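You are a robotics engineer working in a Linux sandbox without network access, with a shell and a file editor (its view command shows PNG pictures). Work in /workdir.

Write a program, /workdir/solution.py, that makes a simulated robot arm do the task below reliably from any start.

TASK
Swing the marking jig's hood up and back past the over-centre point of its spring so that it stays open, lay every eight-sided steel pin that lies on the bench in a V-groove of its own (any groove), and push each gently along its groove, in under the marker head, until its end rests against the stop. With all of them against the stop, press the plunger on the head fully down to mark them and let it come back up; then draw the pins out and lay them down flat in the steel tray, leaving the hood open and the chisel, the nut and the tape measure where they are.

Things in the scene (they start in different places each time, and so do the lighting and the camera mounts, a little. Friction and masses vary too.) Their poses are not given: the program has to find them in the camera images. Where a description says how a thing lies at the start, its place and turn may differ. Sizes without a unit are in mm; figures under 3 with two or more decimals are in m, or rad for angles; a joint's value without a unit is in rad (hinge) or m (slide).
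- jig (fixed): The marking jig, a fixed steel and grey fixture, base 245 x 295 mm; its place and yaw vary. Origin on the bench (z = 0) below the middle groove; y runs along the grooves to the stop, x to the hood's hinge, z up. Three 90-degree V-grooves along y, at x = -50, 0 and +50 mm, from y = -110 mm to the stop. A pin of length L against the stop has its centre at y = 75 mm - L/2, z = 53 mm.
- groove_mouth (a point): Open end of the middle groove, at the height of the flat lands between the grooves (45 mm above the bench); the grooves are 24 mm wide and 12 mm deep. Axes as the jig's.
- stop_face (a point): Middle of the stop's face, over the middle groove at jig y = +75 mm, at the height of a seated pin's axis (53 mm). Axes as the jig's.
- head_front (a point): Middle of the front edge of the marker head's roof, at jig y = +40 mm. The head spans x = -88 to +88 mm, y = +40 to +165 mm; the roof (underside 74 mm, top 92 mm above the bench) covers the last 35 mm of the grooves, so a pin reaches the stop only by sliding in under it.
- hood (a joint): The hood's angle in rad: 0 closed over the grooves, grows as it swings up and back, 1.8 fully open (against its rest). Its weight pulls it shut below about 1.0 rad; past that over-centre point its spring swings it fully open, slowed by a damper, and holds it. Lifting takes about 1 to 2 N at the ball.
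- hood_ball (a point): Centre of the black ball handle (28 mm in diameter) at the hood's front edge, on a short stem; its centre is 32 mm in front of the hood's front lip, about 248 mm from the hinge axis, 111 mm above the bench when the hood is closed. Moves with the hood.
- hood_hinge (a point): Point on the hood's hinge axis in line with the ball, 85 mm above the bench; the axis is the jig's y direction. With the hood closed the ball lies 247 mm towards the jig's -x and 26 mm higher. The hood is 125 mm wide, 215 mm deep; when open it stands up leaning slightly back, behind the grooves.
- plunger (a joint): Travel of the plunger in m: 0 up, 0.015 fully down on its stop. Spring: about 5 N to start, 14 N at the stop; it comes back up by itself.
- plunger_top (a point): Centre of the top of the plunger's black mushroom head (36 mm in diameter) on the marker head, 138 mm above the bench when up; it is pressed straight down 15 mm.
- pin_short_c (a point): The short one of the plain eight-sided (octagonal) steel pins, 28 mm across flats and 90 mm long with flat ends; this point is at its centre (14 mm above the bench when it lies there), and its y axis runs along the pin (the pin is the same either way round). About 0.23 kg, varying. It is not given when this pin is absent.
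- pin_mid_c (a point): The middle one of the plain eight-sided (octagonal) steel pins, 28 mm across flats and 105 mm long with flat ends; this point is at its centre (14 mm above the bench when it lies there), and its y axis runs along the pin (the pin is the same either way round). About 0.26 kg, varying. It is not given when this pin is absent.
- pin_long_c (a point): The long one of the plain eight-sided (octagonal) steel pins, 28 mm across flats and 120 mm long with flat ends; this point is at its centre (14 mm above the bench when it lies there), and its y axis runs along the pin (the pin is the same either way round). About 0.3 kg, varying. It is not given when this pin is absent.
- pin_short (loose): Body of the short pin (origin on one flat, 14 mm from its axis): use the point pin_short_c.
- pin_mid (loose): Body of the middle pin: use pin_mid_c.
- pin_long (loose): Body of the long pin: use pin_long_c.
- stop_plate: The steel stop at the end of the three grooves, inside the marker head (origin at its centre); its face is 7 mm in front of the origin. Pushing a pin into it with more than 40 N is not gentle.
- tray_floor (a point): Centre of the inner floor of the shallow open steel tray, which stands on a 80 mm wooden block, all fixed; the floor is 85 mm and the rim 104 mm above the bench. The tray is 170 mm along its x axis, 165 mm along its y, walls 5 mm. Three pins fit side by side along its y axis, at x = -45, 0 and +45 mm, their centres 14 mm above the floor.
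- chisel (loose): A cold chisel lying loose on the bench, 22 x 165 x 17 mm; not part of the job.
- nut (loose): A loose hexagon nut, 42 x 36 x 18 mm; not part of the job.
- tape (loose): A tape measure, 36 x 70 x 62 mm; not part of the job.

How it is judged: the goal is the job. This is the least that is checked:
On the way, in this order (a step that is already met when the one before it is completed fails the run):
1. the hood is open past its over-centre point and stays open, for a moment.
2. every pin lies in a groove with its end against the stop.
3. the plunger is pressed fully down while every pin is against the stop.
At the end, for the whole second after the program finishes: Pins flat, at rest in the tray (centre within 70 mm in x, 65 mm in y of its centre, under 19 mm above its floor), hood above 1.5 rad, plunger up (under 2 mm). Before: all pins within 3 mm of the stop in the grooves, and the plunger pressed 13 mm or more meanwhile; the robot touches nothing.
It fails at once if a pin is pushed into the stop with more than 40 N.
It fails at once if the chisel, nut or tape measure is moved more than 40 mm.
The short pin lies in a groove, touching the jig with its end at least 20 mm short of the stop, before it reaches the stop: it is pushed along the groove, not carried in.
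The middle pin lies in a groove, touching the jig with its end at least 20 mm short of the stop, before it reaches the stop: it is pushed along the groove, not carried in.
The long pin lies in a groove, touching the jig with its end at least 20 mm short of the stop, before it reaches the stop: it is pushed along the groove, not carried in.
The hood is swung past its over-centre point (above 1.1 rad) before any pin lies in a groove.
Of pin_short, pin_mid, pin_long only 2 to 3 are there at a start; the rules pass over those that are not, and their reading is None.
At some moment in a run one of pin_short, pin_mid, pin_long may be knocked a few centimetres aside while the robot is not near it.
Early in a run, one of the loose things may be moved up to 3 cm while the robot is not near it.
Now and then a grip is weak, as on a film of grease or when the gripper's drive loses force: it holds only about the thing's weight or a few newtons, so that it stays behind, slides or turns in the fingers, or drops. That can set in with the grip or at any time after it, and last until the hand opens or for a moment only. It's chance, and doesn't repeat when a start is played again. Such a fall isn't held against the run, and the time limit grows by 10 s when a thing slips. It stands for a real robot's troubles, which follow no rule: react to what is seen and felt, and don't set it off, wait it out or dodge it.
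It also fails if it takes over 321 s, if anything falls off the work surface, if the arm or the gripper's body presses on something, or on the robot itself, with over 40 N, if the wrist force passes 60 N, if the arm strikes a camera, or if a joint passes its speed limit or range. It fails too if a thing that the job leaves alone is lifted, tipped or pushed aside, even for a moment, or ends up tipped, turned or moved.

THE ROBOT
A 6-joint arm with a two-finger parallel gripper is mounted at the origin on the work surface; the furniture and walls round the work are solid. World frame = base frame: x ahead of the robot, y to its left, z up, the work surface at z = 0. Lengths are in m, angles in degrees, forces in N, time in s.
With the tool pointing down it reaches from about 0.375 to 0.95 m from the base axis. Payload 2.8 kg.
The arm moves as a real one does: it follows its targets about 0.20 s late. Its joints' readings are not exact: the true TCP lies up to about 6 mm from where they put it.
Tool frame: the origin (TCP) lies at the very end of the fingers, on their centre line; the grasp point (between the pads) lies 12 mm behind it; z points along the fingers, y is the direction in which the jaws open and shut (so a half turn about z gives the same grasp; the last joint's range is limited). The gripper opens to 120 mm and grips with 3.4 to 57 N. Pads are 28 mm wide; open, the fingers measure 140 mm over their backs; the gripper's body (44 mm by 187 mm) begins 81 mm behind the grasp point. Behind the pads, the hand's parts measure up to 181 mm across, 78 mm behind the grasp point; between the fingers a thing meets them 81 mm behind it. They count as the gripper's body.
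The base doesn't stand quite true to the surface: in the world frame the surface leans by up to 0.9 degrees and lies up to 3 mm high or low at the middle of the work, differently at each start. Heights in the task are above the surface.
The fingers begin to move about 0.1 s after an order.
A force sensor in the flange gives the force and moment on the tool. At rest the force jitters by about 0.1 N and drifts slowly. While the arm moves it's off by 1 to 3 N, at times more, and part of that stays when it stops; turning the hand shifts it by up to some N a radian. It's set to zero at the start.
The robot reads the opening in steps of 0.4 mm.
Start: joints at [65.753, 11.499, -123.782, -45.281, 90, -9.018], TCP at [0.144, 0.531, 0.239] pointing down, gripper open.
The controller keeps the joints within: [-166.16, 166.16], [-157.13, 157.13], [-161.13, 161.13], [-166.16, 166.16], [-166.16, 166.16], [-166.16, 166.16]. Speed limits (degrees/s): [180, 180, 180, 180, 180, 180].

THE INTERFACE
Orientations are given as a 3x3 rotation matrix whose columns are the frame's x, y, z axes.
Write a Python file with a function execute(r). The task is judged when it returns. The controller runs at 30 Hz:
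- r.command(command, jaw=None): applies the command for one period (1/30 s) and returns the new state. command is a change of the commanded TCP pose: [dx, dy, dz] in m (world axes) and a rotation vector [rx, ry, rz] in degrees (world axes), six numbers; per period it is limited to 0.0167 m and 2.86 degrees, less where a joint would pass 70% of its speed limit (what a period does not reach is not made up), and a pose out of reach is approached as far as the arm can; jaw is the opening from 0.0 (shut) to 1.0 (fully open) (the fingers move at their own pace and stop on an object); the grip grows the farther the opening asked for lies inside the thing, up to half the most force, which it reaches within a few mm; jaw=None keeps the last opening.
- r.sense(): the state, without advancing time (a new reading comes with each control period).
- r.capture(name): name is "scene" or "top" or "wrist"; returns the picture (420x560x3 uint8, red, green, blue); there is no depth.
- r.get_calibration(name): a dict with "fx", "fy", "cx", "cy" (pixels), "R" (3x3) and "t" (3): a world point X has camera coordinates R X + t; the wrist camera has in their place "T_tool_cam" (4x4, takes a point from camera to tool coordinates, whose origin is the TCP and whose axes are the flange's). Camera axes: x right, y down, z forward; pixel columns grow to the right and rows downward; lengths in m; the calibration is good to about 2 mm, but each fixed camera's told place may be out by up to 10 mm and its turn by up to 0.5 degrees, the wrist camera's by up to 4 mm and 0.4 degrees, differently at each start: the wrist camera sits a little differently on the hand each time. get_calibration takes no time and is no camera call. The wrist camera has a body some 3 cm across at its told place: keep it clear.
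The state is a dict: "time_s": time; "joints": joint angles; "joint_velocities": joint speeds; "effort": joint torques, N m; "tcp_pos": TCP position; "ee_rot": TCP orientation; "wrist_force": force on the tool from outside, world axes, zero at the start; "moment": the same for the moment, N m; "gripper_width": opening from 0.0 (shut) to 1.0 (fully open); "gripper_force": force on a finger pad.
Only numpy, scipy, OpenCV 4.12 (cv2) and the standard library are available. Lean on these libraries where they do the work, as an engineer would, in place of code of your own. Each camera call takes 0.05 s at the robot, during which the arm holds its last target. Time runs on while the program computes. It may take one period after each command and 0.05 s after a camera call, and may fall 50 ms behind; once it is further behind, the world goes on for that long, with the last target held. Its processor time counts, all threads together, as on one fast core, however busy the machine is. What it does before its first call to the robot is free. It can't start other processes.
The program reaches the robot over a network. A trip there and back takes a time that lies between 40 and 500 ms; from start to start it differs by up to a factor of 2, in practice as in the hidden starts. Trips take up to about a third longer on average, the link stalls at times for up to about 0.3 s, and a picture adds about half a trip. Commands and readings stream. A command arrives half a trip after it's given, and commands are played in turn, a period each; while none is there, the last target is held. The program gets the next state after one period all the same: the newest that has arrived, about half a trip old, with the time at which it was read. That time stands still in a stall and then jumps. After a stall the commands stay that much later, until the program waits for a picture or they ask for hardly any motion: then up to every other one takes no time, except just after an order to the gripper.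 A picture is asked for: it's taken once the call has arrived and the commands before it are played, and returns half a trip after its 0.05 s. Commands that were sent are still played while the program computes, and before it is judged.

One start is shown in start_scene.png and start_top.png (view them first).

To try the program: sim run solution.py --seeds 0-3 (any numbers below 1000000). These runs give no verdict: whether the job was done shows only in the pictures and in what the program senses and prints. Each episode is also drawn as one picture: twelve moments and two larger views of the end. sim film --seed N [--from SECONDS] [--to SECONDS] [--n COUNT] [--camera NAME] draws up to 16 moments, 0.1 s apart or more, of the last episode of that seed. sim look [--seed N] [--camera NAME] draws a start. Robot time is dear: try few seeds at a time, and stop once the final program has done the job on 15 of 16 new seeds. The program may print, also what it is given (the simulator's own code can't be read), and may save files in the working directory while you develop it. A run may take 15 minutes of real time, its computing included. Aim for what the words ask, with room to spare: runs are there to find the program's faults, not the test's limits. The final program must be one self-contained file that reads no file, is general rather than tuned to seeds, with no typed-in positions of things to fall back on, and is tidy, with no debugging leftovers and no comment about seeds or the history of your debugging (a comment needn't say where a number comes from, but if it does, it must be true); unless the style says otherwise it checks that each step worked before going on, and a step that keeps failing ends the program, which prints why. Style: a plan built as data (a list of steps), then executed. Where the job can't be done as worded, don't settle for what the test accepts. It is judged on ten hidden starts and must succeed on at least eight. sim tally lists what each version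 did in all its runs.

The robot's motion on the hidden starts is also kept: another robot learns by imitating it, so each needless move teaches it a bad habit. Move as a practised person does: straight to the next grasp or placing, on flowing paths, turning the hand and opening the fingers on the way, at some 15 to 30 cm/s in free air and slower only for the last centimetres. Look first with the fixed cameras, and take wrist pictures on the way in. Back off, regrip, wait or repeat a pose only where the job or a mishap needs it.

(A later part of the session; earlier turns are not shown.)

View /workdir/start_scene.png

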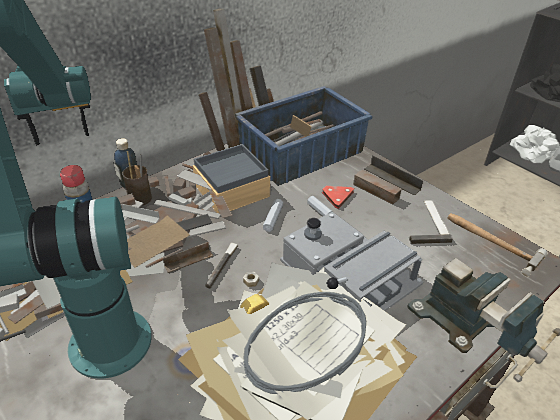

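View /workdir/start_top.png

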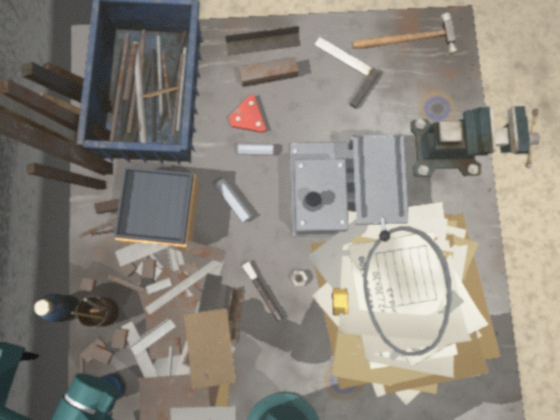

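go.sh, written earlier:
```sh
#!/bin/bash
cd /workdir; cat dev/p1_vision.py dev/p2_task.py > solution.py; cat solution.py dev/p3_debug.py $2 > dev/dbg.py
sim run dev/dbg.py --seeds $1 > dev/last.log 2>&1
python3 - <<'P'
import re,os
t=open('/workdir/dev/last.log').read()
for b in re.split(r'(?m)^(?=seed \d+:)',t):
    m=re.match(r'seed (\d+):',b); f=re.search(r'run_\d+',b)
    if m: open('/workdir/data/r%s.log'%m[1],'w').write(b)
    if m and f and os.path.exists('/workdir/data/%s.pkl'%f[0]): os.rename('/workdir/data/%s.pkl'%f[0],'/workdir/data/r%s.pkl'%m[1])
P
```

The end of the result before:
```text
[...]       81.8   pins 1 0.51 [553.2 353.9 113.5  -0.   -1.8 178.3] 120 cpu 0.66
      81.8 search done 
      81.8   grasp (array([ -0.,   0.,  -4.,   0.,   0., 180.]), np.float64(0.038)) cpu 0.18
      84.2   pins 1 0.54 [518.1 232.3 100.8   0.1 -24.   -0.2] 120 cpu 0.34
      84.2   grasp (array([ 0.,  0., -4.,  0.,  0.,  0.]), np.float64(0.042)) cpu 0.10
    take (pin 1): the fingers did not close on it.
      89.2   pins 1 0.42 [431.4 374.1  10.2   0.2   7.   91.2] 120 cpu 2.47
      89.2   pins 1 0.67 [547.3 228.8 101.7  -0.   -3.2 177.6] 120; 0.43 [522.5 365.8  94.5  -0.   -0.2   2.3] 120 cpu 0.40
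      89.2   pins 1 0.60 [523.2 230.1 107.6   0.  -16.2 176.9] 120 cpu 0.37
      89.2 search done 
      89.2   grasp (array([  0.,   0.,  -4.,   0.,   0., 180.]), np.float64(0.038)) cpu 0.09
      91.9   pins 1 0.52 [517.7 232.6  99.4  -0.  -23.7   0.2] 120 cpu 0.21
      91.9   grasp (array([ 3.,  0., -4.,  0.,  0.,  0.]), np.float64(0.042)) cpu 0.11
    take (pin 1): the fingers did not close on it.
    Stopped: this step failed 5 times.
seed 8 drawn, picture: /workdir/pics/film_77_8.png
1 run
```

```bash
cd /workdir/dev; cat > trace.py <<'E'
import sys,pickle,cv2,numpy as np
L=pickle.load(open('../data/r%s.pkl'%sys.argv[1],'rb'))
S=[s for _,_,s in L['states']]; t=np.array([s['time_s'] for s in S]); P=np.array([s['tcp_pos'] for s in S]); F=np.array([s['wrist_force'] for s in S])
t0,t1=(float(sys.argv[2]),float(sys.argv[3])) if len(sys.argv)>2 else (0,t[-1])
W=1900; im=np.full((1000,W,3),255,np.uint8)
def plot(y,row,lo,hi,col,name=None):
    pts=np.c_[(t-t0)/(t1-t0)*W,(row+1)*200-(np.clip(y,lo,hi)-lo)/(hi-lo)*195].astype(np.int32); cv2.polylines(im,[pts],False,col,1)
    if name: cv2.putText(im,'%s %g..%g'%(name,lo,hi),(5,row*200+15),0,.5,(0,0,0)); cv2.line(im,(0,row*200),(W,row*200),(0,0,0))
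for k in np.arange(np.ceil(t0),t1,2 if t1-t0>20 else .5): x=int((k-t0)/(t1-t0)*W); cv2.line(im,(x,0),(x,1000),(225,225,225)); cv2.putText(im,'%g'%k,(x,995),0,.4,(0,0,0))
v=np.r_[0,0,np.linalg.norm(P[2:]-P[:-2],axis=1)/np.maximum(t[2:]-t[:-2],.03)]
plot(v,0,0,.35,(0,0,0),'speed'); plot(P[:,2],1,0,.35,(0,0,0),'z')
for i,c in enumerate([(0,0,255),(0,160,0),(255,0,0)]): plot(F[:,i],2,-30,30,c,'F')
plot(np.array([s['gripper_width']*120 for s in S]),3,0,120,(0,0,0),'width/force'); plot(np.array([s['gripper_force'] for s in S]),3,0,60,(0,0,255))
J=np.array([s['joint_velocities'] for s in S])
for i in range(6): plot(J[:,i],4,-130,130,[(0,0,255),(0,160,0),(255,0,0),(0,160,160),(160,0,160),(0,0,0)][i],'jv')
cv2.imwrite('../pics/z.png',im)
E
python3 trace.py 8 0 70
```

View /workdir/pics/z.png

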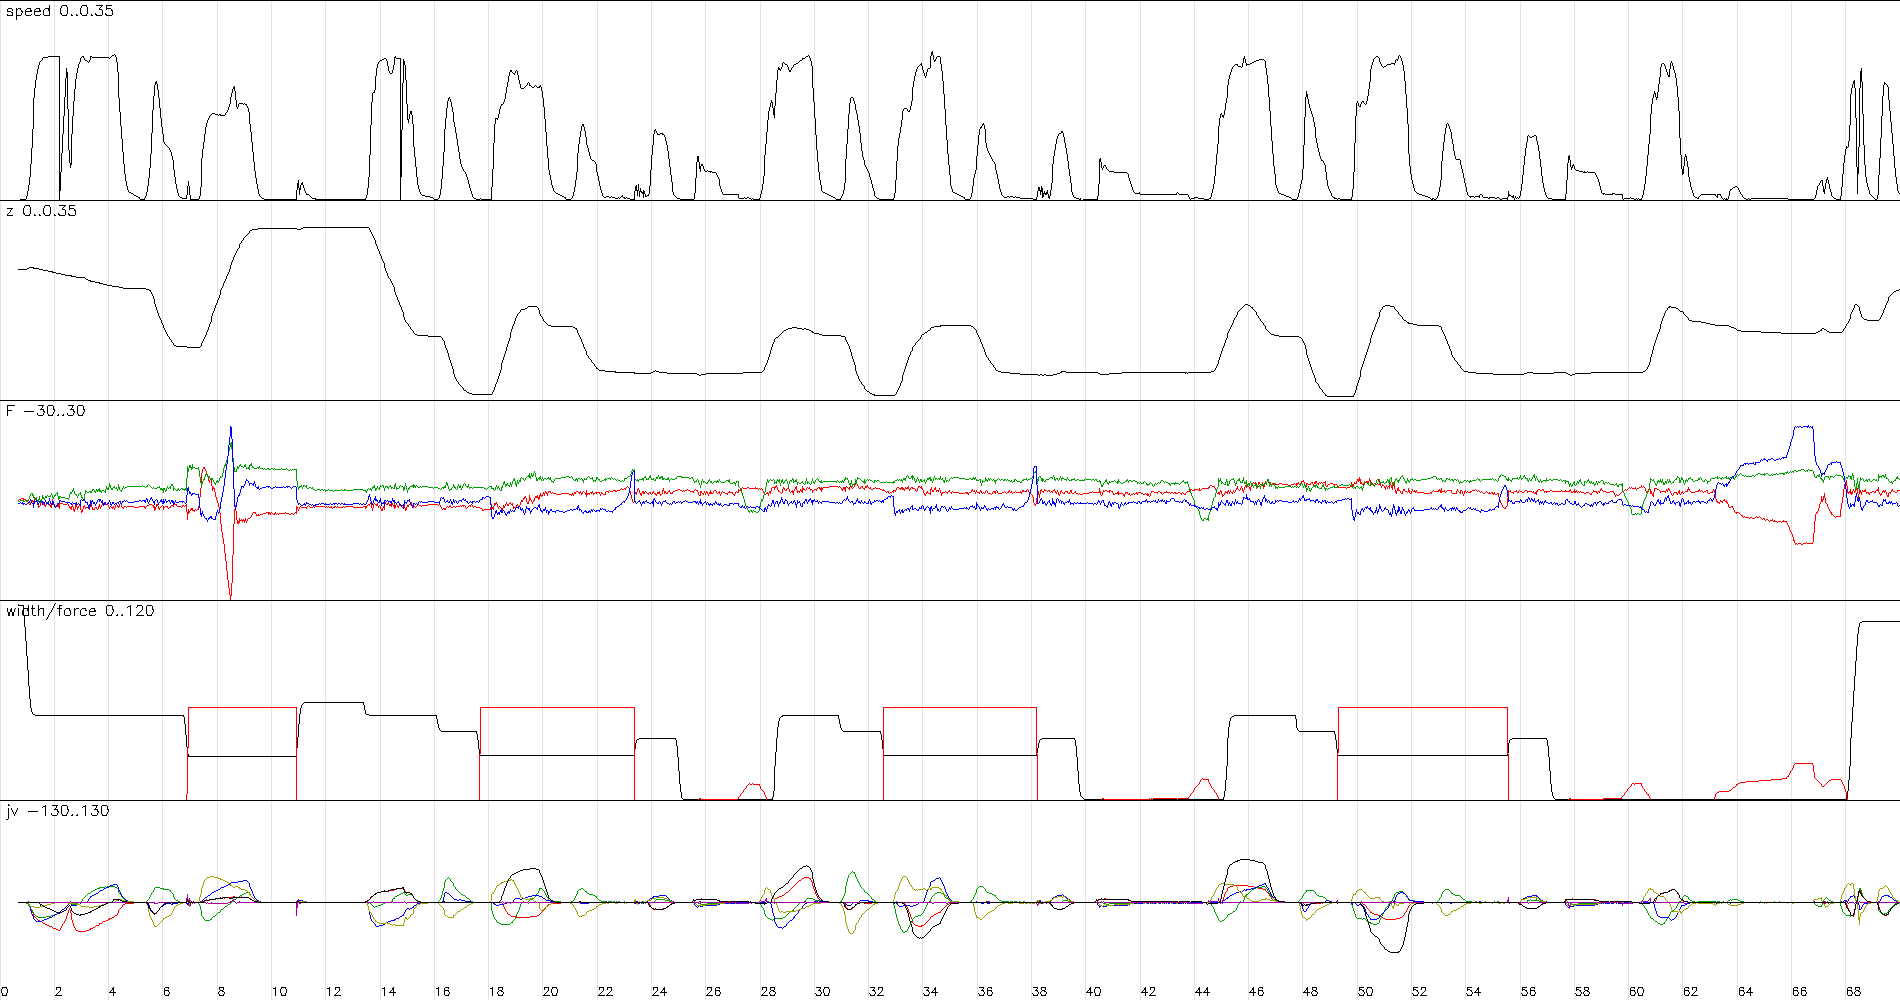

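```bash
cd /workdir/dev; cat > ed.py <<'E'
class Ed:
    def __init__(s,f): s.f=f; s.s=open(f).read()
    def __call__(s,a,b):
        assert s.s.count(a)==1,(s.s.count(a),a)
        s.s=s.s.replace(a,b); open(s.f,'w').write(s.s)
    def block(s,start,end,new):
        a=s.s.index(start); b=s.s.index(end,a) if end else len(s.s); s.s=s.s[:a]+new+s.s[b:]; open(s.f,'w').write(s.s)
v=Ed('p1_vision.py'); t=Ed('p2_task.py')
E
python3 - <<'E'
from ed import *
v("from functools import cached_property","from functools import cache, cached_property")
v.block("class PinEdges","GROOVES =",'''class PinEdges(Edges):
    """The edges of a pin whose axis is x and which rests on a flat."""

    def __init__(self, length, sides=True, ends=True):
        end = np.array([length / 2, 0, 0])
        rim = np.stack([np.roll(PIN_CORNERS, 1, 0), PIN_CORNERS], 1)
        parts = (sides * [Edges([np.stack([PIN_CORNERS - end, PIN_CORNERS + end], 1)], length / 10)]
                 + ends * [Edges([rim - end, rim + end], 5 * MM)])
        self.length = length
        self.points = np.vstack([part.points for part in parts])
        self.directions = np.vstack([part.directions for part in parts])
        self.normals = np.vstack([FLAT_NORMALS, (1, 0, 0), (-1, 0, 0)])
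        self.offsets = np.r_[np.full(8, PIN_RADIUS), length / 2, length / 2]
        self.touches = (abs(self.points @ self.normals.T - self.offsets) < 1e-6).astype(np.float32)

    def visible(self, eyes):
        return (eyes @ self.normals.T > self.offsets).astype(np.float32) @ self.touches.T > 0


pin_edges = cache(PinEdges)

''')
v.block("def pin_score","def sweep",'''def pin_score(views, length, poses, tolerance):
    """How much like a pin each pose looks: mostly its edges, and a little the colour along it.

    In a single view the sides and the ends must both show, since many things have long straight edges.
    """
    axis = poses[:, None, :3, 3] + np.linspace(-0.4, 0.4, 7)[:, None] * length * poses[:, None, :3, 0]
    total = 0
    for view in views:
        if len(views) == 1:
            match = np.sqrt(view.match(pin_edges(length, ends=False), poses, tolerance)
                            * view.match(pin_edges(length, sides=False), poses, tolerance))
        else:
            match = view.match(pin_edges(length), poses, tolerance)
        pixel = view.pixel(view.project(axis))
        total = total + match + 0.15 * ((view.steel.take(pixel) * view.clear.take(pixel)).mean(1) - 1)
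    return total / len(views)


''')
v("fit(views, PIN_EDGES[length], T","fit(views, pin_edges(length), T")
v("""            shifts = nudges(span(27, 3), pitch=(0,) if tilt < 5 else span(24, 8))
""","")
v("    rough = []\n","    rough, shifts = [], nudges(span(27, 3), pitch=(0,) if tilt < 5 else span(20, 10))\n")
v("""    grid = np.array(list(product(x, y, z, pitch, yaw)), float)
""","""    grid = np.stack(np.meshgrid(x, y, z, pitch, yaw, indexing="ij"), -1).reshape(-1, 5).astype(float)
""")
v("""    beyond = np.maximum(box[0] - points, points - box[1])
    return np.linalg.norm(np.maximum(beyond, 0), axis=-1) + np.minimum(beyond.max(-1), 0)""",
"""    x, y, z = (abs(points[..., i] - (low + high) / 2) - (high - low) / 2 for i, (low, high) in enumerate(zip(*box)))
    outside = np.sqrt(np.maximum(x, 0) ** 2 + np.maximum(y, 0) ** 2 + np.maximum(z, 0) ** 2)
    return outside + np.minimum(np.maximum(np.maximum(x, y), z), 0)""")
t.s=t.s.replace("PIN_EDGES[pin.length]","pin_edges(pin.length)")
t("def hand_points(opening):","@cache\ndef hand_points(opening):")
t("points = hand_points(opening)\n        if held","points = hand_points(round(opening, 3))\n        if held")
t.block("        ways = [[goal]]","    def others",'''        margin = min(0.02, self.room(np.array([start, goal]), points).min() - 0.002)
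        line = between(start, goal, np.linspace(0, 1, 21))
        heights = local(self.jig, line[:, :3, 3])[:, 2]
        options = np.array(list(product((0, 3, 6, 10), (11, 14, 17, 20), (0, 0.13, 0.17, 0.22, 0.3), (0, 0.05))))
        knots = options[:, :2].astype(int)
        offsets = (np.maximum(options[:, 2:3] - heights[knots], 0)[..., None] * UP
                   - options[:, 3, None, None] * self.jig[:3, 0])
        corners = np.concatenate([np.tile(start[:3, 3], (len(options), 1, 1)), line[knots][..., :3, 3] + offsets,
                                  np.tile(goal[:3, 3], (len(options), 1, 1))], 1)
        lengths = np.linalg.norm(np.diff(corners, axis=1), axis=2).sum(1)
        for i in np.unique(lengths.round(5), return_index=True)[1]:
            way = [*map(shifted, line[knots[i]], offsets[i]), goal]
            legs = (between(a, b, np.linspace(0, 1, int(distance(a, b) / 0.025) + 3)) for a, b in zip([start, *way], way))
            if all(self.room(leg, points).min() >= margin for leg in legs):
                return [Waypoint(T) for T in way]
        raise Mishap("there is no clear way for the hand")

''')
t("""        low, high = world.min((0, 1)) - 0.03, world.max((0, 1)) + 0.03
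        least = np.full(len(poses), 0.03)
        for T, box in self.solids(pins):
            corners = apply(T, box_corners(box))
            if (corners.max(0) > low).all() and (corners.min(0) < high).all():
                least = np.minimum(least, box_distance(box, local(T, world)).min(1))
""","""        extent = poses[:, None, :3, 3] + box_corners((points.min(0), points.max(0))) @ poses[:, :3, :3].transpose(0, 2, 1)
        least = np.full(len(poses), 0.03)
        for T, (low, high) in self.solids(pins):
            corners = local(T, extent)
            near = ((corners.max(1) > low - 0.03) & (corners.min(1) < high + 0.03)).all(1)
            if near.any():
                least[near] = np.minimum(least[near], box_distance((low, high), local(T, world[near])).min(1))
""")
t.block("    def plan_grasp","def clutter",'''    def facing(self, pin, hand):
        """The pin's pose, turned end for end if that saves the wrist some turning on the way to a groove."""
        groove = heading(self.jig) - 90
        return min(pin.pose @ nudges(yaw=(0, 180)),
                   key=lambda T: abs(wrist_joint(T) - wrist_joint(hand)) + 1.5 * abs((heading(T) - groove + 180) % 360 - 180)
                   + 1000 * (abs(wrist_joint(T)) > 155))

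    def plan_grasp(self, pin, hand, openings, view=None):
        """The hand's pose and opening for gripping pin: near its middle, with room for the fingers."""
        shifts, leans = np.array(list(product(span((pin.length / MM / 2 - 15) // 2 * 2, 2), (0, -7, 7, -14, 14)))).T
        poses = np.tile(np.eye(4), (len(shifts), 1, 1))
        poses[:, :3, :3] = turn("x", leans)
        poses[:, :3, 3] = np.outer(shifts * MM, (1, 0, 0)) - TIP_BELOW_AXIS * (1 - abs(leans[:, None]) / 20) * poses[:, :3, 2]
        poses = self.facing(pin, hand) @ poses @ FACE_DOWN
        best = np.inf, None, None
        for opening, tried in product(openings, ((shifts == 0) & (leans == 0), leans == 0, leans != 0)):
            cost = abs(shifts[tried]) + abs(leans[tried]) + 0.7 * (openings[0] - opening) / MM
            if cost.min() > best[0]:
                continue
            points = hand_points(opening)
            tips = points[:, 2] > -0.005
            room = np.minimum(self.room(poses[tried], points[~tips], self.others(pin)),
                              self.room(poses[tried], points[tips], self.others(pin)) + 3 * MM)
            cost += np.where(room < 0, np.inf, 8 * np.maximum(6 - room / MM, 0))
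            if view:
                cost += 60 * np.maximum(clutter(view, poses[tried], opening) - 0.15, 0)
            if cost.min() < best[0]:
                best = cost.min(), poses[tried][cost.argmin()], opening
        if best[1] is None:
            raise Mishap("there is no room for the fingers beside the pin")
        return best[1:]


''')
t("""        grasp, _ = scene.plan_grasp(pin, self.arm.target)
        yaw = heading(pin.pose if grasp is None else grasp)
""","""        yaw = heading(scene.facing(pin, self.arm.target))
""")
t("""        grasp, opening = scene.plan_grasp(pin, arm.target, None if in_groove else view)
        pin.known = "lost"
        if grasp is None:
            raise Mishap("there is no room for the fingers beside the pin")
""","""        covered, pin.known = pin.known == "covered", "lost"
        openings = [NARROW] if in_groove else mm(64, 52, 42) if covered else mm(42, 35)
        on_bench = not covered and local(scene.jig, pin.pose[:3, 3])[2] < 0.022
        grasp, opening = scene.plan_grasp(pin, arm.target, openings, view if on_bench else None)
""")
t("        along = np.sign(pin.pose[:3, 0] @ grasp[:3, 0]) * local(grasp, pin.pose[:3, 3])[0]\n","")
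# force baseline
t("        self.lens = robot","        self.zero = self.force  # the force last read with the hand free\n        self.slack = 0  # periods in a row without force on the pads\n        self.lens = robot")
t("        before = self.force\n","")
t("""np.linalg.norm(self.force - before) > force_limit:
                self.give_way(self.force - before)""","""np.linalg.norm(self.force - self.zero) > force_limit:
                self.give_way(self.force - self.zero)""")
t("        self.state = self.robot.sense()\n        view","        self.state = self.robot.sense()\n        self.zero = self.force\n        view")
t("        self.target = T\n","        self.target = T\n        self.slack = self.slack + 1 if self.state[\"gripper_force\"] < 0.2 else 0\n")
t("        if self.opening < 25 * MM:\n            raise","        if self.opening < 25 * MM or self.slack > 4:\n            raise")
t("def settle(self, tolerance=2 * MM):","def settle(self, tolerance=3 * MM):")
t("""        arm.settle(3 * MM)
        self.close_fingers()
        arm.follow([Waypoint(T, 0.17) for T in arc[1:]], holding=True, force_limit=35)
        arm.settle(5 * MM)
        arm.set_opening(60 * MM, lambda: arm.opening > 55 * MM)
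        arm.wait(0.2)
""","""        arm.settle(4 * MM)
        self.close_fingers(LIGHT_GRIP, 5)
        arm.follow([Waypoint(T, 0.15) for T in arc[1:]], holding=True, force_limit=35)
        arm.wait(0.1)
        arm.set_opening(52 * MM, lambda: arm.opening > 48 * MM)
        arm.wait(0.1)
""")
t("GRIP, NARROW = mm(23, 38)  # openings: a firm grip on a pin; room round a pin between its neighbours","FIRM_GRIP, LIGHT_GRIP = mm(23, 27)  # a light grip lets the ball turn and give in the pads\nNARROW = 38 * MM  # leaves room round a pin between its neighbours")
t("""    def close_fingers(self):
        arm = self.arm
        arm.set_opening(GRIP, lambda: arm.state["gripper_force"] > 15 or arm.opening < 25 * MM, 0.9)
        if not 25 * MM < arm.opening < 33 * MM:""","""    def close_fingers(self, opening, force):
        arm = self.arm
        arm.set_opening(opening, lambda: arm.state["gripper_force"] > force or arm.opening < 25 * MM, 0.9)
        if arm.slack or not 25 * MM < arm.opening < 33 * MM:""")
t("        self.close_fingers()\n","        self.close_fingers(FIRM_GRIP, 15)\n")
t("""        lengths = self.lengths_for(pin)
        pin.known = "lost"
""","""        lengths = self.lengths_for(pin)
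        longest = pin.length if pin.seen_whole else max(lengths)
        pin.known = "lost"
""")
t("""        arm.settle(4 * MM)
        if not arm.set_opening(0, lambda: arm.opening < 12 * MM):""","""        if not arm.set_opening(0, lambda: arm.opening < 20 * MM):""")
t("""        zero = arm.force
        arm.follow([Waypoint(behind(STOP_Y - max(lengths) - 0.005), 0.05)], force_limit=10, blend=0.35)
        contact = arm.feel(scene.jig[:3, 1], 10 * MM, max(lengths) - min(lengths) + 0.02, 7, zero)""","""        zero = arm.force
        arm.follow([Waypoint(behind(STOP_Y - longest - 0.004), 0.06)], blend=0.35)
        contact = arm.feel(scene.jig[:3, 1], 11 * MM, longest - min(lengths) + 0.02, 7, zero)""")
t("    measured: bool = False  # whether the length is certain\n","    seen_whole: bool = False  # whether a picture has shown its length\n    measured: bool = False  # whether the stop has confirmed its length\n")
t("""                pin.known = "exactly"
                return view""","""                pin.known, pin.seen_whole = "exactly", pin.known != "covered"
                return view""")
t("""        arm.wait(0.25)
        self.departure = [Waypoint(shifted(top, -0.003 * down), 0.04), Waypoint(shifted(top, -0.022 * down), 0.12)]
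""","""        arm.wait(0.1)
        self.departure = [Waypoint(shifted(top, -0.003 * down), 0.05), Waypoint(shifted(top, -0.022 * down), 0.12)]
""")
t("""            if np.linalg.norm(self.force - self.zero) > force_limit:""","""            load = np.linalg.norm(self.force - self.zero)
            allowance = min(allowance, load) if i > RATE / 2 else allowance
            if load > force_limit + allowance:""")
t("        for i, T in enumerate(poses[1:]):","        allowance = np.linalg.norm(self.force - self.zero)  # for a contact that is being left\n        for i, T in enumerate(poses[1:]):")
t("""            for height in mm(16, 28, 56, 80, 102, 116):
                sightings += find_pins([view], scene.at_height(place, height), 0.15, self.lengths_for(pin),
                                       lambda T: vacant(T) and self.supported(T, pin), count=2, tilt=10)
            best = max(sightings, default=None, key=lambda sighting: sighting.score)
""","""            for height in mm(15, 56, 102, 29, 80, 117):
                sightings += find_pins([view], scene.at_height(place, height), 0.15, self.lengths_for(pin),
                                       lambda T: vacant(T) and self.supported(T, pin), count=3, tilt=10)
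                best = max(sightings, default=None, key=lambda sighting: sighting.score)
                if best and best.score > CLEARLY_SEEN + 0.15:
                    break
""")
E
sed -i 's/PIN_EDGES\[\([^]]*\]\?\)\]/pin_edges(\1)/g' t_top.py t_w.py t2.py; grep -n pin_edges t_top.py t_w.py t2.py
cat > prof.py <<'E'
import sys; sys.path.insert(0,'..')
exec(open('p1_vision.py').read()+open('p2_task.py').read())
import pickle,cProfile,pstats
L=pickle.load(open('../data/r8.pkl','rb')); P=L['pics']; print([(p[0],round(p[3]['time_s'])) for p in P])
def wv(k):
    p=P[k]; H=pose(p[3]['tcp_pos'],p[3]['ee_rot']); v=View(p[1],p[2],H@C)
    for b in hand_boxes(p[3]['gripper_width']*.12): v.cover(apply(H,box_corners(b)))
    return v
def f():
    global C
    C=calibrate_wrist(P[0][1],P[0][2],.12)
    c=P[1][2]; sc=Scene(View(P[1][1],c,np.linalg.inv(pose(c['t'],c['R'])))); sc.hood=1.8
    align(wv(2),SHUT_JIG,sc.jig @ nudges(span(24, 3), span(24, 3), (-8, -3, 2)),(5, 5, 5, 0.5, 0.5, 1.5))
    for i in range(3):
        v=wv(4); S=find_pins([v],np.array([.541,.09,.0136]),.02,PIN_LENGTHS,lambda T:True,2); print(S[0].score)
        g,o=sc.plan_grasp(sc.pins[0],START,mm(42,35),v)
        sc.route(shifted(g,UP*.08),hand_at(sc.jig,mm(0,-30,135),-90),.028)
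cProfile.run('f()','/tmp/p'); pstats.Stats('/tmp/p').sort_stats('cumtime').print_stats(32)
E
OMP_NUM_THREADS=1 OPENBLAS_NUM_THREADS=1 python3 prof.py | cut -c1-150
```

```text
t_top.py:17:    for p in P: draw(im,v,pin_edges(PIN_LENGTHS[1]),p,(0,0,255))
t_w.py:27:        im=pics[i][1].copy(); draw(im,v,pin_edges(S[0).length],S[0].pose,(255,0,0),1); draw(im,v,TRAY,Tr,(0,255,0),1); ims.append(im)
t2.py:29:    im=cv2.resize(p[1],None,fx=1.5,fy=1.5); draw(im,v,pin_edges(S[0).length],S[0].pose,(255,0,0),1.5); ims.append(im)
[('wrist', 0), ('top', 0), ('wrist', 5), ('wrist', 13), ('wrist', 16), ('wrist', 21), ('wrist', 31), ('wrist', 35), ('wrist', 47), ('wrist', 52), ('wr
0.7548006005903283
0.7548006005903283
0.7548006005903283
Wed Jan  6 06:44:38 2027    /tmp/p

         224245 function calls (223896 primitive calls) in 2.233 seconds

   Ordered by: cumulative time
   List reduced from 432 to 32 due to restriction <32>

   ncalls  tottime  percall  cumtime  percall filename:lineno(function)
        1    0.000    0.000    2.233    2.233 {built-in method builtins.exec}
        1    0.001    0.001    2.233    2.233 <string>:1(<module>)
        1    0.009    0.009    2.232    2.232 /workdir/dev/prof.py:9(f)
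        3    0.002    0.001    0.813    0.271 <string>:489(find_pins)
        4    0.000    0.000    0.727    0.182 <string>:345(align)
       16    0.001    0.000    0.691    0.043 <string>:326(fit)
       92    0.113    0.001    0.688    0.007 <string>:281(closeness)
        1    0.000    0.000    0.674    0.674 <string>:707(__init__)
        6    0.133    0.022    0.533    0.089 <string>:264(edge_distance)
       68    0.043    0.001    0.493    0.007 <string>:290(match)
        1    0.002    0.002    0.394    0.394 <string>:393(find_jig)
        3    0.029    0.010    0.316    0.105 <string>:457(sweep)
     1260    0.042    0.000    0.315    0.000 <string>:332(residuals)
        3    0.004    0.001    0.259    0.086 <string>:746(route)
  484/379    0.001    0.000    0.244    0.001 {built-in method builtins.all}
      186    0.001    0.000    0.243    0.001 <string>:764(<genexpr>)
      120    0.052    0.000    0.220    0.002 <string>:729(room)
        2    0.018    0.009    0.216    0.108 <string>:377(locate)
        1    0.000    0.000    0.196    0.196 <string>:351(calibrate_wrist)
```

```bash
cd /workdir/dev; sed -i 's/pin_edges(S\[0).length\]/pin_edges(S[0].length)/' t_w.py t2.py; python3 - <<'E'
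from ed import *
v.block("def fit(","def align",'''def fit(views, edges, start, spread, reaches=(4, 2.5, 1.5)):
    """Refines a pose on the edges in the pictures; spread is how far it may be out (3 in mm, 3 in degrees)."""
    def moved(x):
        x = x * spread
        return start @ pose(x[:3] * MM, cv2.Rodrigues(np.radians(x[3:]))[0])

    x = np.zeros(6)
    for reach in reaches:
        poses = np.array([moved(x + step) for step in np.vstack([np.zeros(6), 0.1 * np.eye(6)])])
        errors = []
        for view in views:
            points, found, normal = view.measure(edges, poses[0], reach)
            errors.append(((view.project(apply_each(poses, points)) - found) * normal).sum(2))
        errors = np.hstack(errors)
        jacobian = (errors[1:] - errors[0]).T / 0.1
        at_start = errors[0] - jacobian @ x
        for _ in range(5):
            weighted = jacobian.T / (1 + ((at_start + jacobian @ x) / (reach / 2)) ** 2) ** 2
            x = np.linalg.solve(weighted @ jacobian + np.eye(6), -weighted @ at_start)
    return moved(x)


''')
v("from scipy.optimize import least_squares\n","")
v("def local(T, points):","def apply_each(poses, points):\n    return points @ poses[:, :3, :3].transpose(0, 2, 1) + poses[:, None, :3, 3]\n\n\ndef local(T, points):")
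t("world = points @ poses[:, :3, :3].transpose(0, 2, 1) + poses[:, None, :3, 3]\n        extent = poses[:, None, :3, 3] + box_corners((points.min(0), points.max(0))) @ poses[:, :3, :3].transpose(0, 2, 1)","world, extent = apply_each(poses, points), apply_each(poses, box_corners((points.min(0), points.max(0))))")
t("view.project(spots @ poses[:, :3, :3].transpose(0, 2, 1) + poses[:, None, :3, 3])","view.project(apply_each(poses, spots))")
E
./go.sh 8,1,3; cat last.log
```

```text
seed 8: ran (91.74 s, 1.36 s of it while the program computed)
  peaks (forces smoothed over 0.04 s; joint_speed as a share of its limit): {'wrist_N': 29.93, 'joint_speed': 0.35}
  printed:
    run_1799217911670
       0.0   align SHUT_JIG [ 568.4 -166.7   -0.    -0.    -0.     4.9] 0.76 cpu 0.50
       0.0   align TRAY [534.8 295.1   0.   -0.   -0.   -2.3] 0.83 cpu 0.02
       0.0 init 3 cpu 1.19
       4.6   align SHUT_JIG [ 562.9 -162.9   -4.1   -0.3    0.2    5. ] 0.75 cpu 0.51
       4.6 survey_jig done ()
      10.2   hood 1.44
      10.2 open_hood done ()
      12.7   pins 1 0.78 [541.1  89.8  14.2  -0.   -0.    4.5] 120 cpu 0.12
      12.7   grasp (array([-0.,  0., -4.,  0.,  0.,  0.]), np.float64(0.042)) cpu 0.01
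      14.9 take done (0,)
      17.6   align pin [ 566.3 -193.6  133.1   -0.4    1.   -84.9] 0.74 cpu 0.22
      17.6   grip [ 0.   0.  -2.2 -0.2 -1.2  0. ]
      17.6   align OPEN_JIG [ 562.1 -161.5   -0.9   -0.1   -0.     4.9] 0.47 cpu 0.02
      20.6   feel [  0.4 -32.1  49.2] [1.2 8.4 4.7]
      20.9 lay_in_groove done (0,)
      24.5   feel [  0.2 -58.5  50.3] [ 4.2 -0.5 -1.3]
      24.5 push_to_stop done (0,)
      27.3   pins 1 0.81 [429.3  82.3  11.2   0.   -0.1  74.2] 90 cpu 0.19
      27.3   grasp (array([ -0.,   0.,  -4.,   0.,   0., 180.]), np.float64(0.042)) cpu 0.00
      29.4 take done (1,)
      32.0   align pin [ 516.2 -211.8  140.3   -0.2   -0.1  -85.2] 0.80 cpu 0.15
      32.0   grip [-0.1  0.1 -6.6 -0.3  0.   0.1]
      32.0   align OPEN_JIG [ 562.7 -162.6   -2.1    0.    -0.3    4.7] 0.57 cpu 0.01
      34.5   feel [-49.8 -47.3  46.7] [0.8 7.9 4. ]
      34.8 lay_in_groove done (1,)
      38.8   feel [-49.7 -27.3  50. ] [ 3.8 -0.3 -1.1]
      38.8 push_to_stop done (1,)
      41.9   pins 1 0.84 [685.4 126.8   9.4   0.1  -0.1  38. ] 105 cpu 0.09
      41.9   grasp (array([ -0.,   0.,  -4.,   0.,   0., 180.]), np.float64(0.042)) cpu 0.01
      44.0 take done (2,)
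      44.0   route 3 cpu 0.14
      46.7   align pin [ 615.2 -198.   137.7    0.6   -0.3  -85.4] 0.74 cpu 0.08
      46.7   grip [ 0.4  0.  -4.6  0.4  0.4  0.1]
      46.7   align OPEN_JIG [ 563.5 -162.7   -1.8    0.    -0.4    4.7] 0.42 cpu 0.01
      49.5   feel [ 50.  -40.   47.2] [-1.3  8.1  3.5]
      49.8 lay_in_groove done (2,)
      53.7   feel [ 50.1 -42.3  50.2] [ 4.6 -0.5 -1.1]
      53.7 push_to_stop done (2,)
      56.9   feel [-19.5 124.6 136.5] [0.3 7.2 4.9]
      59.4   feel [-19.5 124.5 121.6] [-10.3   9.7  20.3]
      59.5 mark done ()
      59.5   grasp (array([ 0.,  0., -4.,  0.,  0., -0.]), 0.038) cpu 0.01
      62.2 take done (0,)
      66.0   align pin [575.  299.  158.2  -0.1   0.2 -92.1] 0.75 cpu 0.26
      66.0   grip [-2.3 -0.  -4.8  0.1 -0.5 -0.1]
      66.0   align TRAY [535.9 299.8  -3.9  -0.2   0.3  -2.3] 0.89 cpu 0.04
      68.4   feel ('tray', array([48.1, -2.1, 95.5])) [2.9 6.9 2.5]
      68.7 lay_in_tray done (0,)
      68.7   grasp (array([10.,  0., -4.,  0.,  0., -0.]), 0.038) cpu 0.02
      68.7   route 3 cpu 0.09
      72.5 take done (1,)
      76.2   align pin [491.2 300.9 162.6  -0.    0.4 -92.3] 0.80 cpu 0.14
      76.2   grip [-9.8 -0.1 -6.6  0.2 -0.6 -0.1]
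      78.2   feel ('tray', array([-44.7,  -9.7,  94.9])) [3.2 6.1 3.1]
      78.5 lay_in_tray done (1,)
      78.5   grasp (array([ 4.,  0., -4.,  0.,  0., -0.]), 0.038) cpu 0.01
      78.5   route 3 cpu 0.11
      82.2 take done (2,)
      85.9   align pin [537.1 298.1 157.5  -0.3  -0.7 -92.3] 0.84 cpu 0.13
      85.9   grip [-2.7 -0.  -1.6 -0.1  0.5 -0. ]
      88.1   feel ('tray', array([ 1.2, -2.6, 98.7])) [3.3 6.1 2.5]
      88.4 lay_in_tray done (2,)
      89.8   align pin [584.9 298.9  95.6  -0.3   0.8 -92.5] 0.85 cpu 0.12
      89.8   align pin [493.1 302.9  96.9  -0.3   0.3 -92.5] 0.78 cpu 0.01
      89.8   align pin [538.5 301.   96.5  -0.3   0.3 -92.4] 0.87 cpu 0.01
      89.8   hood 1.76
      89.8 inspect done ()
    Done: 3 pins marked and laid in the tray.
seed 1: ran (75.86 s, 1.91 s of it while the program computed)
  peaks (forces smoothed over 0.04 s; joint_speed as a share of its limit): {'wrist_N': 30.35, 'joint_speed': 0.57}
  printed:
    run_1799217911513
       0.0   align SHUT_JIG [ 569.7 -150.    -0.     0.    -0.     7.7] 0.80 cpu 0.57
       0.0   align TRAY [509.5 339.2   0.    0.   -0.   -1.7] 0.78 cpu 0.02
       0.0 init 1 cpu 1.22
       4.8   align SHUT_JIG [ 571.9 -164.4   -4.6    0.2    0.8    7.7] 0.76 cpu 0.14
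       4.8 survey_jig done ()
      10.8   hood 1.54
      10.8 open_hood done ()
      15.1   pins 2 0.42 [389.3 170.2  14.9   0.1   0.5  22.4] 90 cpu 0.49
      15.1 find_covered_pins done ()
      17.6   pins 1 0.11 [397.1 193.1  15.6   0.1   0.   73.4] 105 cpu 0.33
      17.6   pins 1 -0.01 [309.6 253.5  17.3   0.    0.  123.5] 120 cpu 0.28
      17.6   pins 3 0.27 [389.1 170.4  14.7   0.1   0.5  22.3] 90 cpu 0.15
      17.6   grasp (array([ 0., -0., -4., -0.,  0.,  0.]), np.float64(0.064)) cpu 0.00
      20.4 take done (0,)
      23.5   align pin [ 580.2 -209.5  134.1   -0.8    1.2  -82.2] 0.78 cpu 0.13
      23.5   grip [-1.6 -0.  -4.5 -0.  -0.9 -0.1]
      23.5   align OPEN_JIG [ 571.4 -163.2   -3.9    0.2    0.8    7.6] 0.48 cpu 0.02
      25.9   feel [  0.1 -49.   49.3] [-7.6  6.3  4.3]
      26.3 lay_in_groove done (0,)
      32.5   feel [  0.2 -28.7  50.1] [-3.3 -3.  -0.5]
      32.5 push_to_stop done (0,)
      35.1   pins 1 0.92 [663.5  99.7   9.6   0.1  -0.  160.6] 120 cpu 0.14
      35.1   grasp (array([  0.,   0.,  -4.,   0.,   0., 180.]), np.float64(0.042)) cpu 0.01
      37.3 take done (1,)
      40.0   align pin [ 528.6 -201.   134.6   -1.3    1.4  -82.5] 0.82 cpu 0.09
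      40.0   grip [-0.7  0.2 -2.9 -0.6 -1.3  0.1]
      40.0   align OPEN_JIG [ 571.1 -162.9   -3.8    0.1    0.7    7.4] 0.60 cpu 0.01
      42.7   feel [-49.2 -33.2  50.3] [-6.4  6.8  4.7]
      43.0 lay_in_groove done (1,)
      46.6   feel [-49.8 -59.   50.1] [-3.8 -3.4 -1.6]
      46.6 push_to_stop done (1,)
      49.8   feel [-19.5 124.6 137.7] [-7.8  4.8  6.1]
      52.4   feel [-19.3 124.6 122.8] [-17.8   7.3  20.5]
      52.5 mark done ()
      52.5   grasp (array([10.,  0., -4.,  0.,  0.,  0.]), 0.038) cpu 0.01
      55.2 take done (0,)
      59.1   align pin [543.7 319.2 161.6  -0.8   0.7 -91.8] 0.75 cpu 0.14
      59.1   grip [-6.3  0.  -5.   0.  -0.6  0. ]
      59.1   align TRAY [518.4 326.4  -3.8   0.1   0.9  -1.6] 0.82 cpu 0.04
      61.7   feel ('tray', array([31.5, -6.1, 94.8])) [-5.3  4.7  5.1]
      62.0 lay_in_tray done (0,)
      62.0   grasp (array([ 0.,  0., -4.,  0.,  0.,  0.]), 0.038) cpu 0.01
      62.0   route 3 cpu 0.14
      65.9 take done (1,)
      69.9   align pin [490.8 326.3 162.2  -1.1   0.8 -91.6] 0.78 cpu 0.12
      69.9   grip [-0.1 -0.2 -5.9 -0.2 -0.7 -0.1]
      72.1   feel ('tray', array([-28.7,  -0.1,  94.5])) [-5.   4.9  3.9]
      72.5 lay_in_tray done (1,)
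      73.9   align pin [552.6 325.7  95.9  -0.9   0.1 -91.8] 0.85 cpu 0.10
      73.9   align pin [492.6 327.4  97.2  -0.9   0.1 -91.4] 0.87 cpu 0.01
      73.9   hood 1.28
    The hood cannot be confirmed to stand open.
      73.9 inspect done ()
    Done: 2 pins marked and laid in the tray.
seed 3: stopped at 42.53 s: the force at the wrist passed 60 N (42.53 s, 0.84 s of it while the program computed)
  peaks (forces smoothed over 0.04 s; joint_speed as a share of its limit): {'wrist_N': 67.22, 'joint_speed': 0.35}
  printed:
    run_1799217912256
       0.0   align SHUT_JIG [ 555.4 -207.9   -0.    -0.    -0.     1.5] 0.78 cpu 0.27
       0.0   align TRAY [408.7 195.5   0.   -0.   -0.   -5.6] 0.78 cpu 0.02
       0.0 init 3 cpu 0.96
       4.6   align SHUT_JIG [ 550.2 -200.    -6.9   -0.3   -0.7    1.5] 0.72 cpu 0.09
       4.6 survey_jig done ()
      10.3   hood 1.48
      10.3 open_hood done ()
      12.6   pins 1 0.84 [587.3  32.9  10.4  -0.    0.1  -2.1] 90 cpu 0.14
      12.6   grasp (array([ 0.,  0., -4.,  0.,  0., -0.]), np.float64(0.042)) cpu 0.00
      14.8 take done (0,)
      17.4   align pin [ 550.2 -246.4  132.9    0.6   -0.3  -88.4] 0.73 cpu 0.50
      17.4   grip [ 0.5  0.  -4.8  0.  -0.   0. ]
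      17.4   align OPEN_JIG [ 550.  -198.8   -4.    -0.2   -0.7    1.4] 0.49 cpu 0.01
      20.2   feel [  0.1 -46.5  47.3] [-5.  -0.2  4.4]
      20.5 lay_in_groove done (0,)
      24.4   feel [  0.2 -29.1  50.2] [-0.2 -9.4 -1.7]
      24.4 push_to_stop done (0,)
      27.1   pins 1 0.81 [653.3 100.8  13.2   0.    0.  146.8] 120 cpu 0.12
      27.1   grasp (array([  0.,   0.,  -4.,   0.,   0., 180.]), np.float64(0.042)) cpu 0.01
      29.2 take done (1,)
      32.0   align pin [ 499.9 -229.9  133.     0.9   -0.   -88.5] 0.74 cpu 0.06
      32.0   grip [-1.6  0.1 -2.3  0.1 -0.2  0. ]
      32.0   align OPEN_JIG [ 549.8 -198.7   -4.9   -0.3   -0.8    1.2] 0.54 cpu 0.01
      34.5   feel [-49.6 -34.2  50.7] [-3.6 -0.8  1.4]
      34.8 lay_in_groove done (1,)
      38.3   feel [-49.6 -58.8  50.2] [-0.8 -9.3 -2.2]
      38.3 push_to_stop done (1,)
      41.4   pins 1 0.72 [676.6 164.   12.1  -0.    0.1 158.6] 105 cpu 0.13
      41.4   grasp (array([  0.,   0.,  -4.,   0.,   0., 180.]), np.float64(0.042)) cpu 0.00
seed 1 drawn, picture: /workdir/pics/film_80_1.png
seed 3 drawn, picture: /workdir/pics/film_80_3.png
seed 8 drawn, picture: /workdir/pics/film_80_8.png
3 run
```

```bash
cd /workdir; sim film --seed 3 --from 41 --to 42.6 --n 4; cd dev; cat > show.py <<'E'
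import sys
exec(open('p1_vision.py').read()+open('p2_task.py').read())
import pickle
from util import save,grid
L=pickle.load(open('../data/r%s.pkl'%sys.argv[1],'rb')); P=L['pics']
t0,t1=(float(sys.argv[2]),float(sys.argv[3])) if len(sys.argv)>2 else (0,999)
ims=[]
for k,p in enumerate(P):
    if not t0<=p[3]['time_s']<=t1: continue
    im=p[1].copy()
    if len(sys.argv)<5:
      for i,cam,n,l,T in L['ev']:
        if i==k and n!='hand':
            v=View(im,p[2],cam); e=pin_edges(l) if n=='pin' else globals()[n]
            for u in v.project(apply(T,e.points[e.visible(local(T,v.eye)[None])[0]])):
                cv2.circle(im,tuple(np.clip(u+.5,-99,9999).astype(int).tolist()),0,(255,0,0) if n=='pin' else (0,255,0),-1)
    cv2.putText(im,'%d %.1f'%(k,p[3]['time_s']),(5,410),0,.7,(255,255,0),2); ims.append(im)
save('z',grid(ims[:16],min(4 if len(ims)>9 else 3,len(ims))))
E
python3 show.py 3 27 50; python3 - <<'E'
import pickle,numpy as np
np.set_printoptions(precision=3,suppress=True)
L=pickle.load(open('../data/r3.pkl','rb'))
for c,j,s in L['states'][-12:]: print(s['time_s'],s['tcp_pos'],s['wrist_force'],s['moment'])
E
ls -t ../pics | head -3
```

View /workdir/pics/film_80_3.png

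```text
picture: /workdir/pics/part_0_3.png
42.075 [0.652 0.175 0.111] [-0.008 -2.984 -0.297] [-0.059  0.02  -0.013]
42.1083 [0.652 0.175 0.11 ] [-0.358 -2.252 -0.597] [-0.046  0.025 -0.014]
42.1333 [0.653 0.175 0.109] [ 0.434 -1.676  1.057] [-0.031  0.016 -0.018]
42.175 [0.653 0.176 0.107] [-0.458 -1.839  0.346] [-0.022  0.027 -0.014]
42.2083 [0.654 0.176 0.104] [-1.062 -2.011 -0.635] [-0.025  0.059 -0.017]
42.2333 [0.655 0.176 0.102] [-0.319 -1.319 -1.204] [-0.031  0.047 -0.011]
42.2667 [0.657 0.176 0.099] [-1.103 -1.043  0.364] [ 0.026  0.046 -0.006]
42.3083 [0.66  0.175 0.094] [-0.381 -0.198  0.305] [ 0.033  0.026 -0.004]
42.3333 [0.662 0.174 0.09 ] [-0.057 -1.399 -0.134] [-0.014  0.006 -0.016]
42.3667 [0.664 0.173 0.085] [-0.379 -1.518  1.056] [-0.043 -0.025 -0.009]
42.4083 [0.666 0.171 0.079] [ 0.544 -1.109 -0.167] [-0.028 -0.022 -0.004]
42.4417 [0.668 0.171 0.073] [ 0.159 -1.991 -0.77 ] [-0.033 -0.008 -0.017]
z.png
part_0_3.png
film_80_8.png
```

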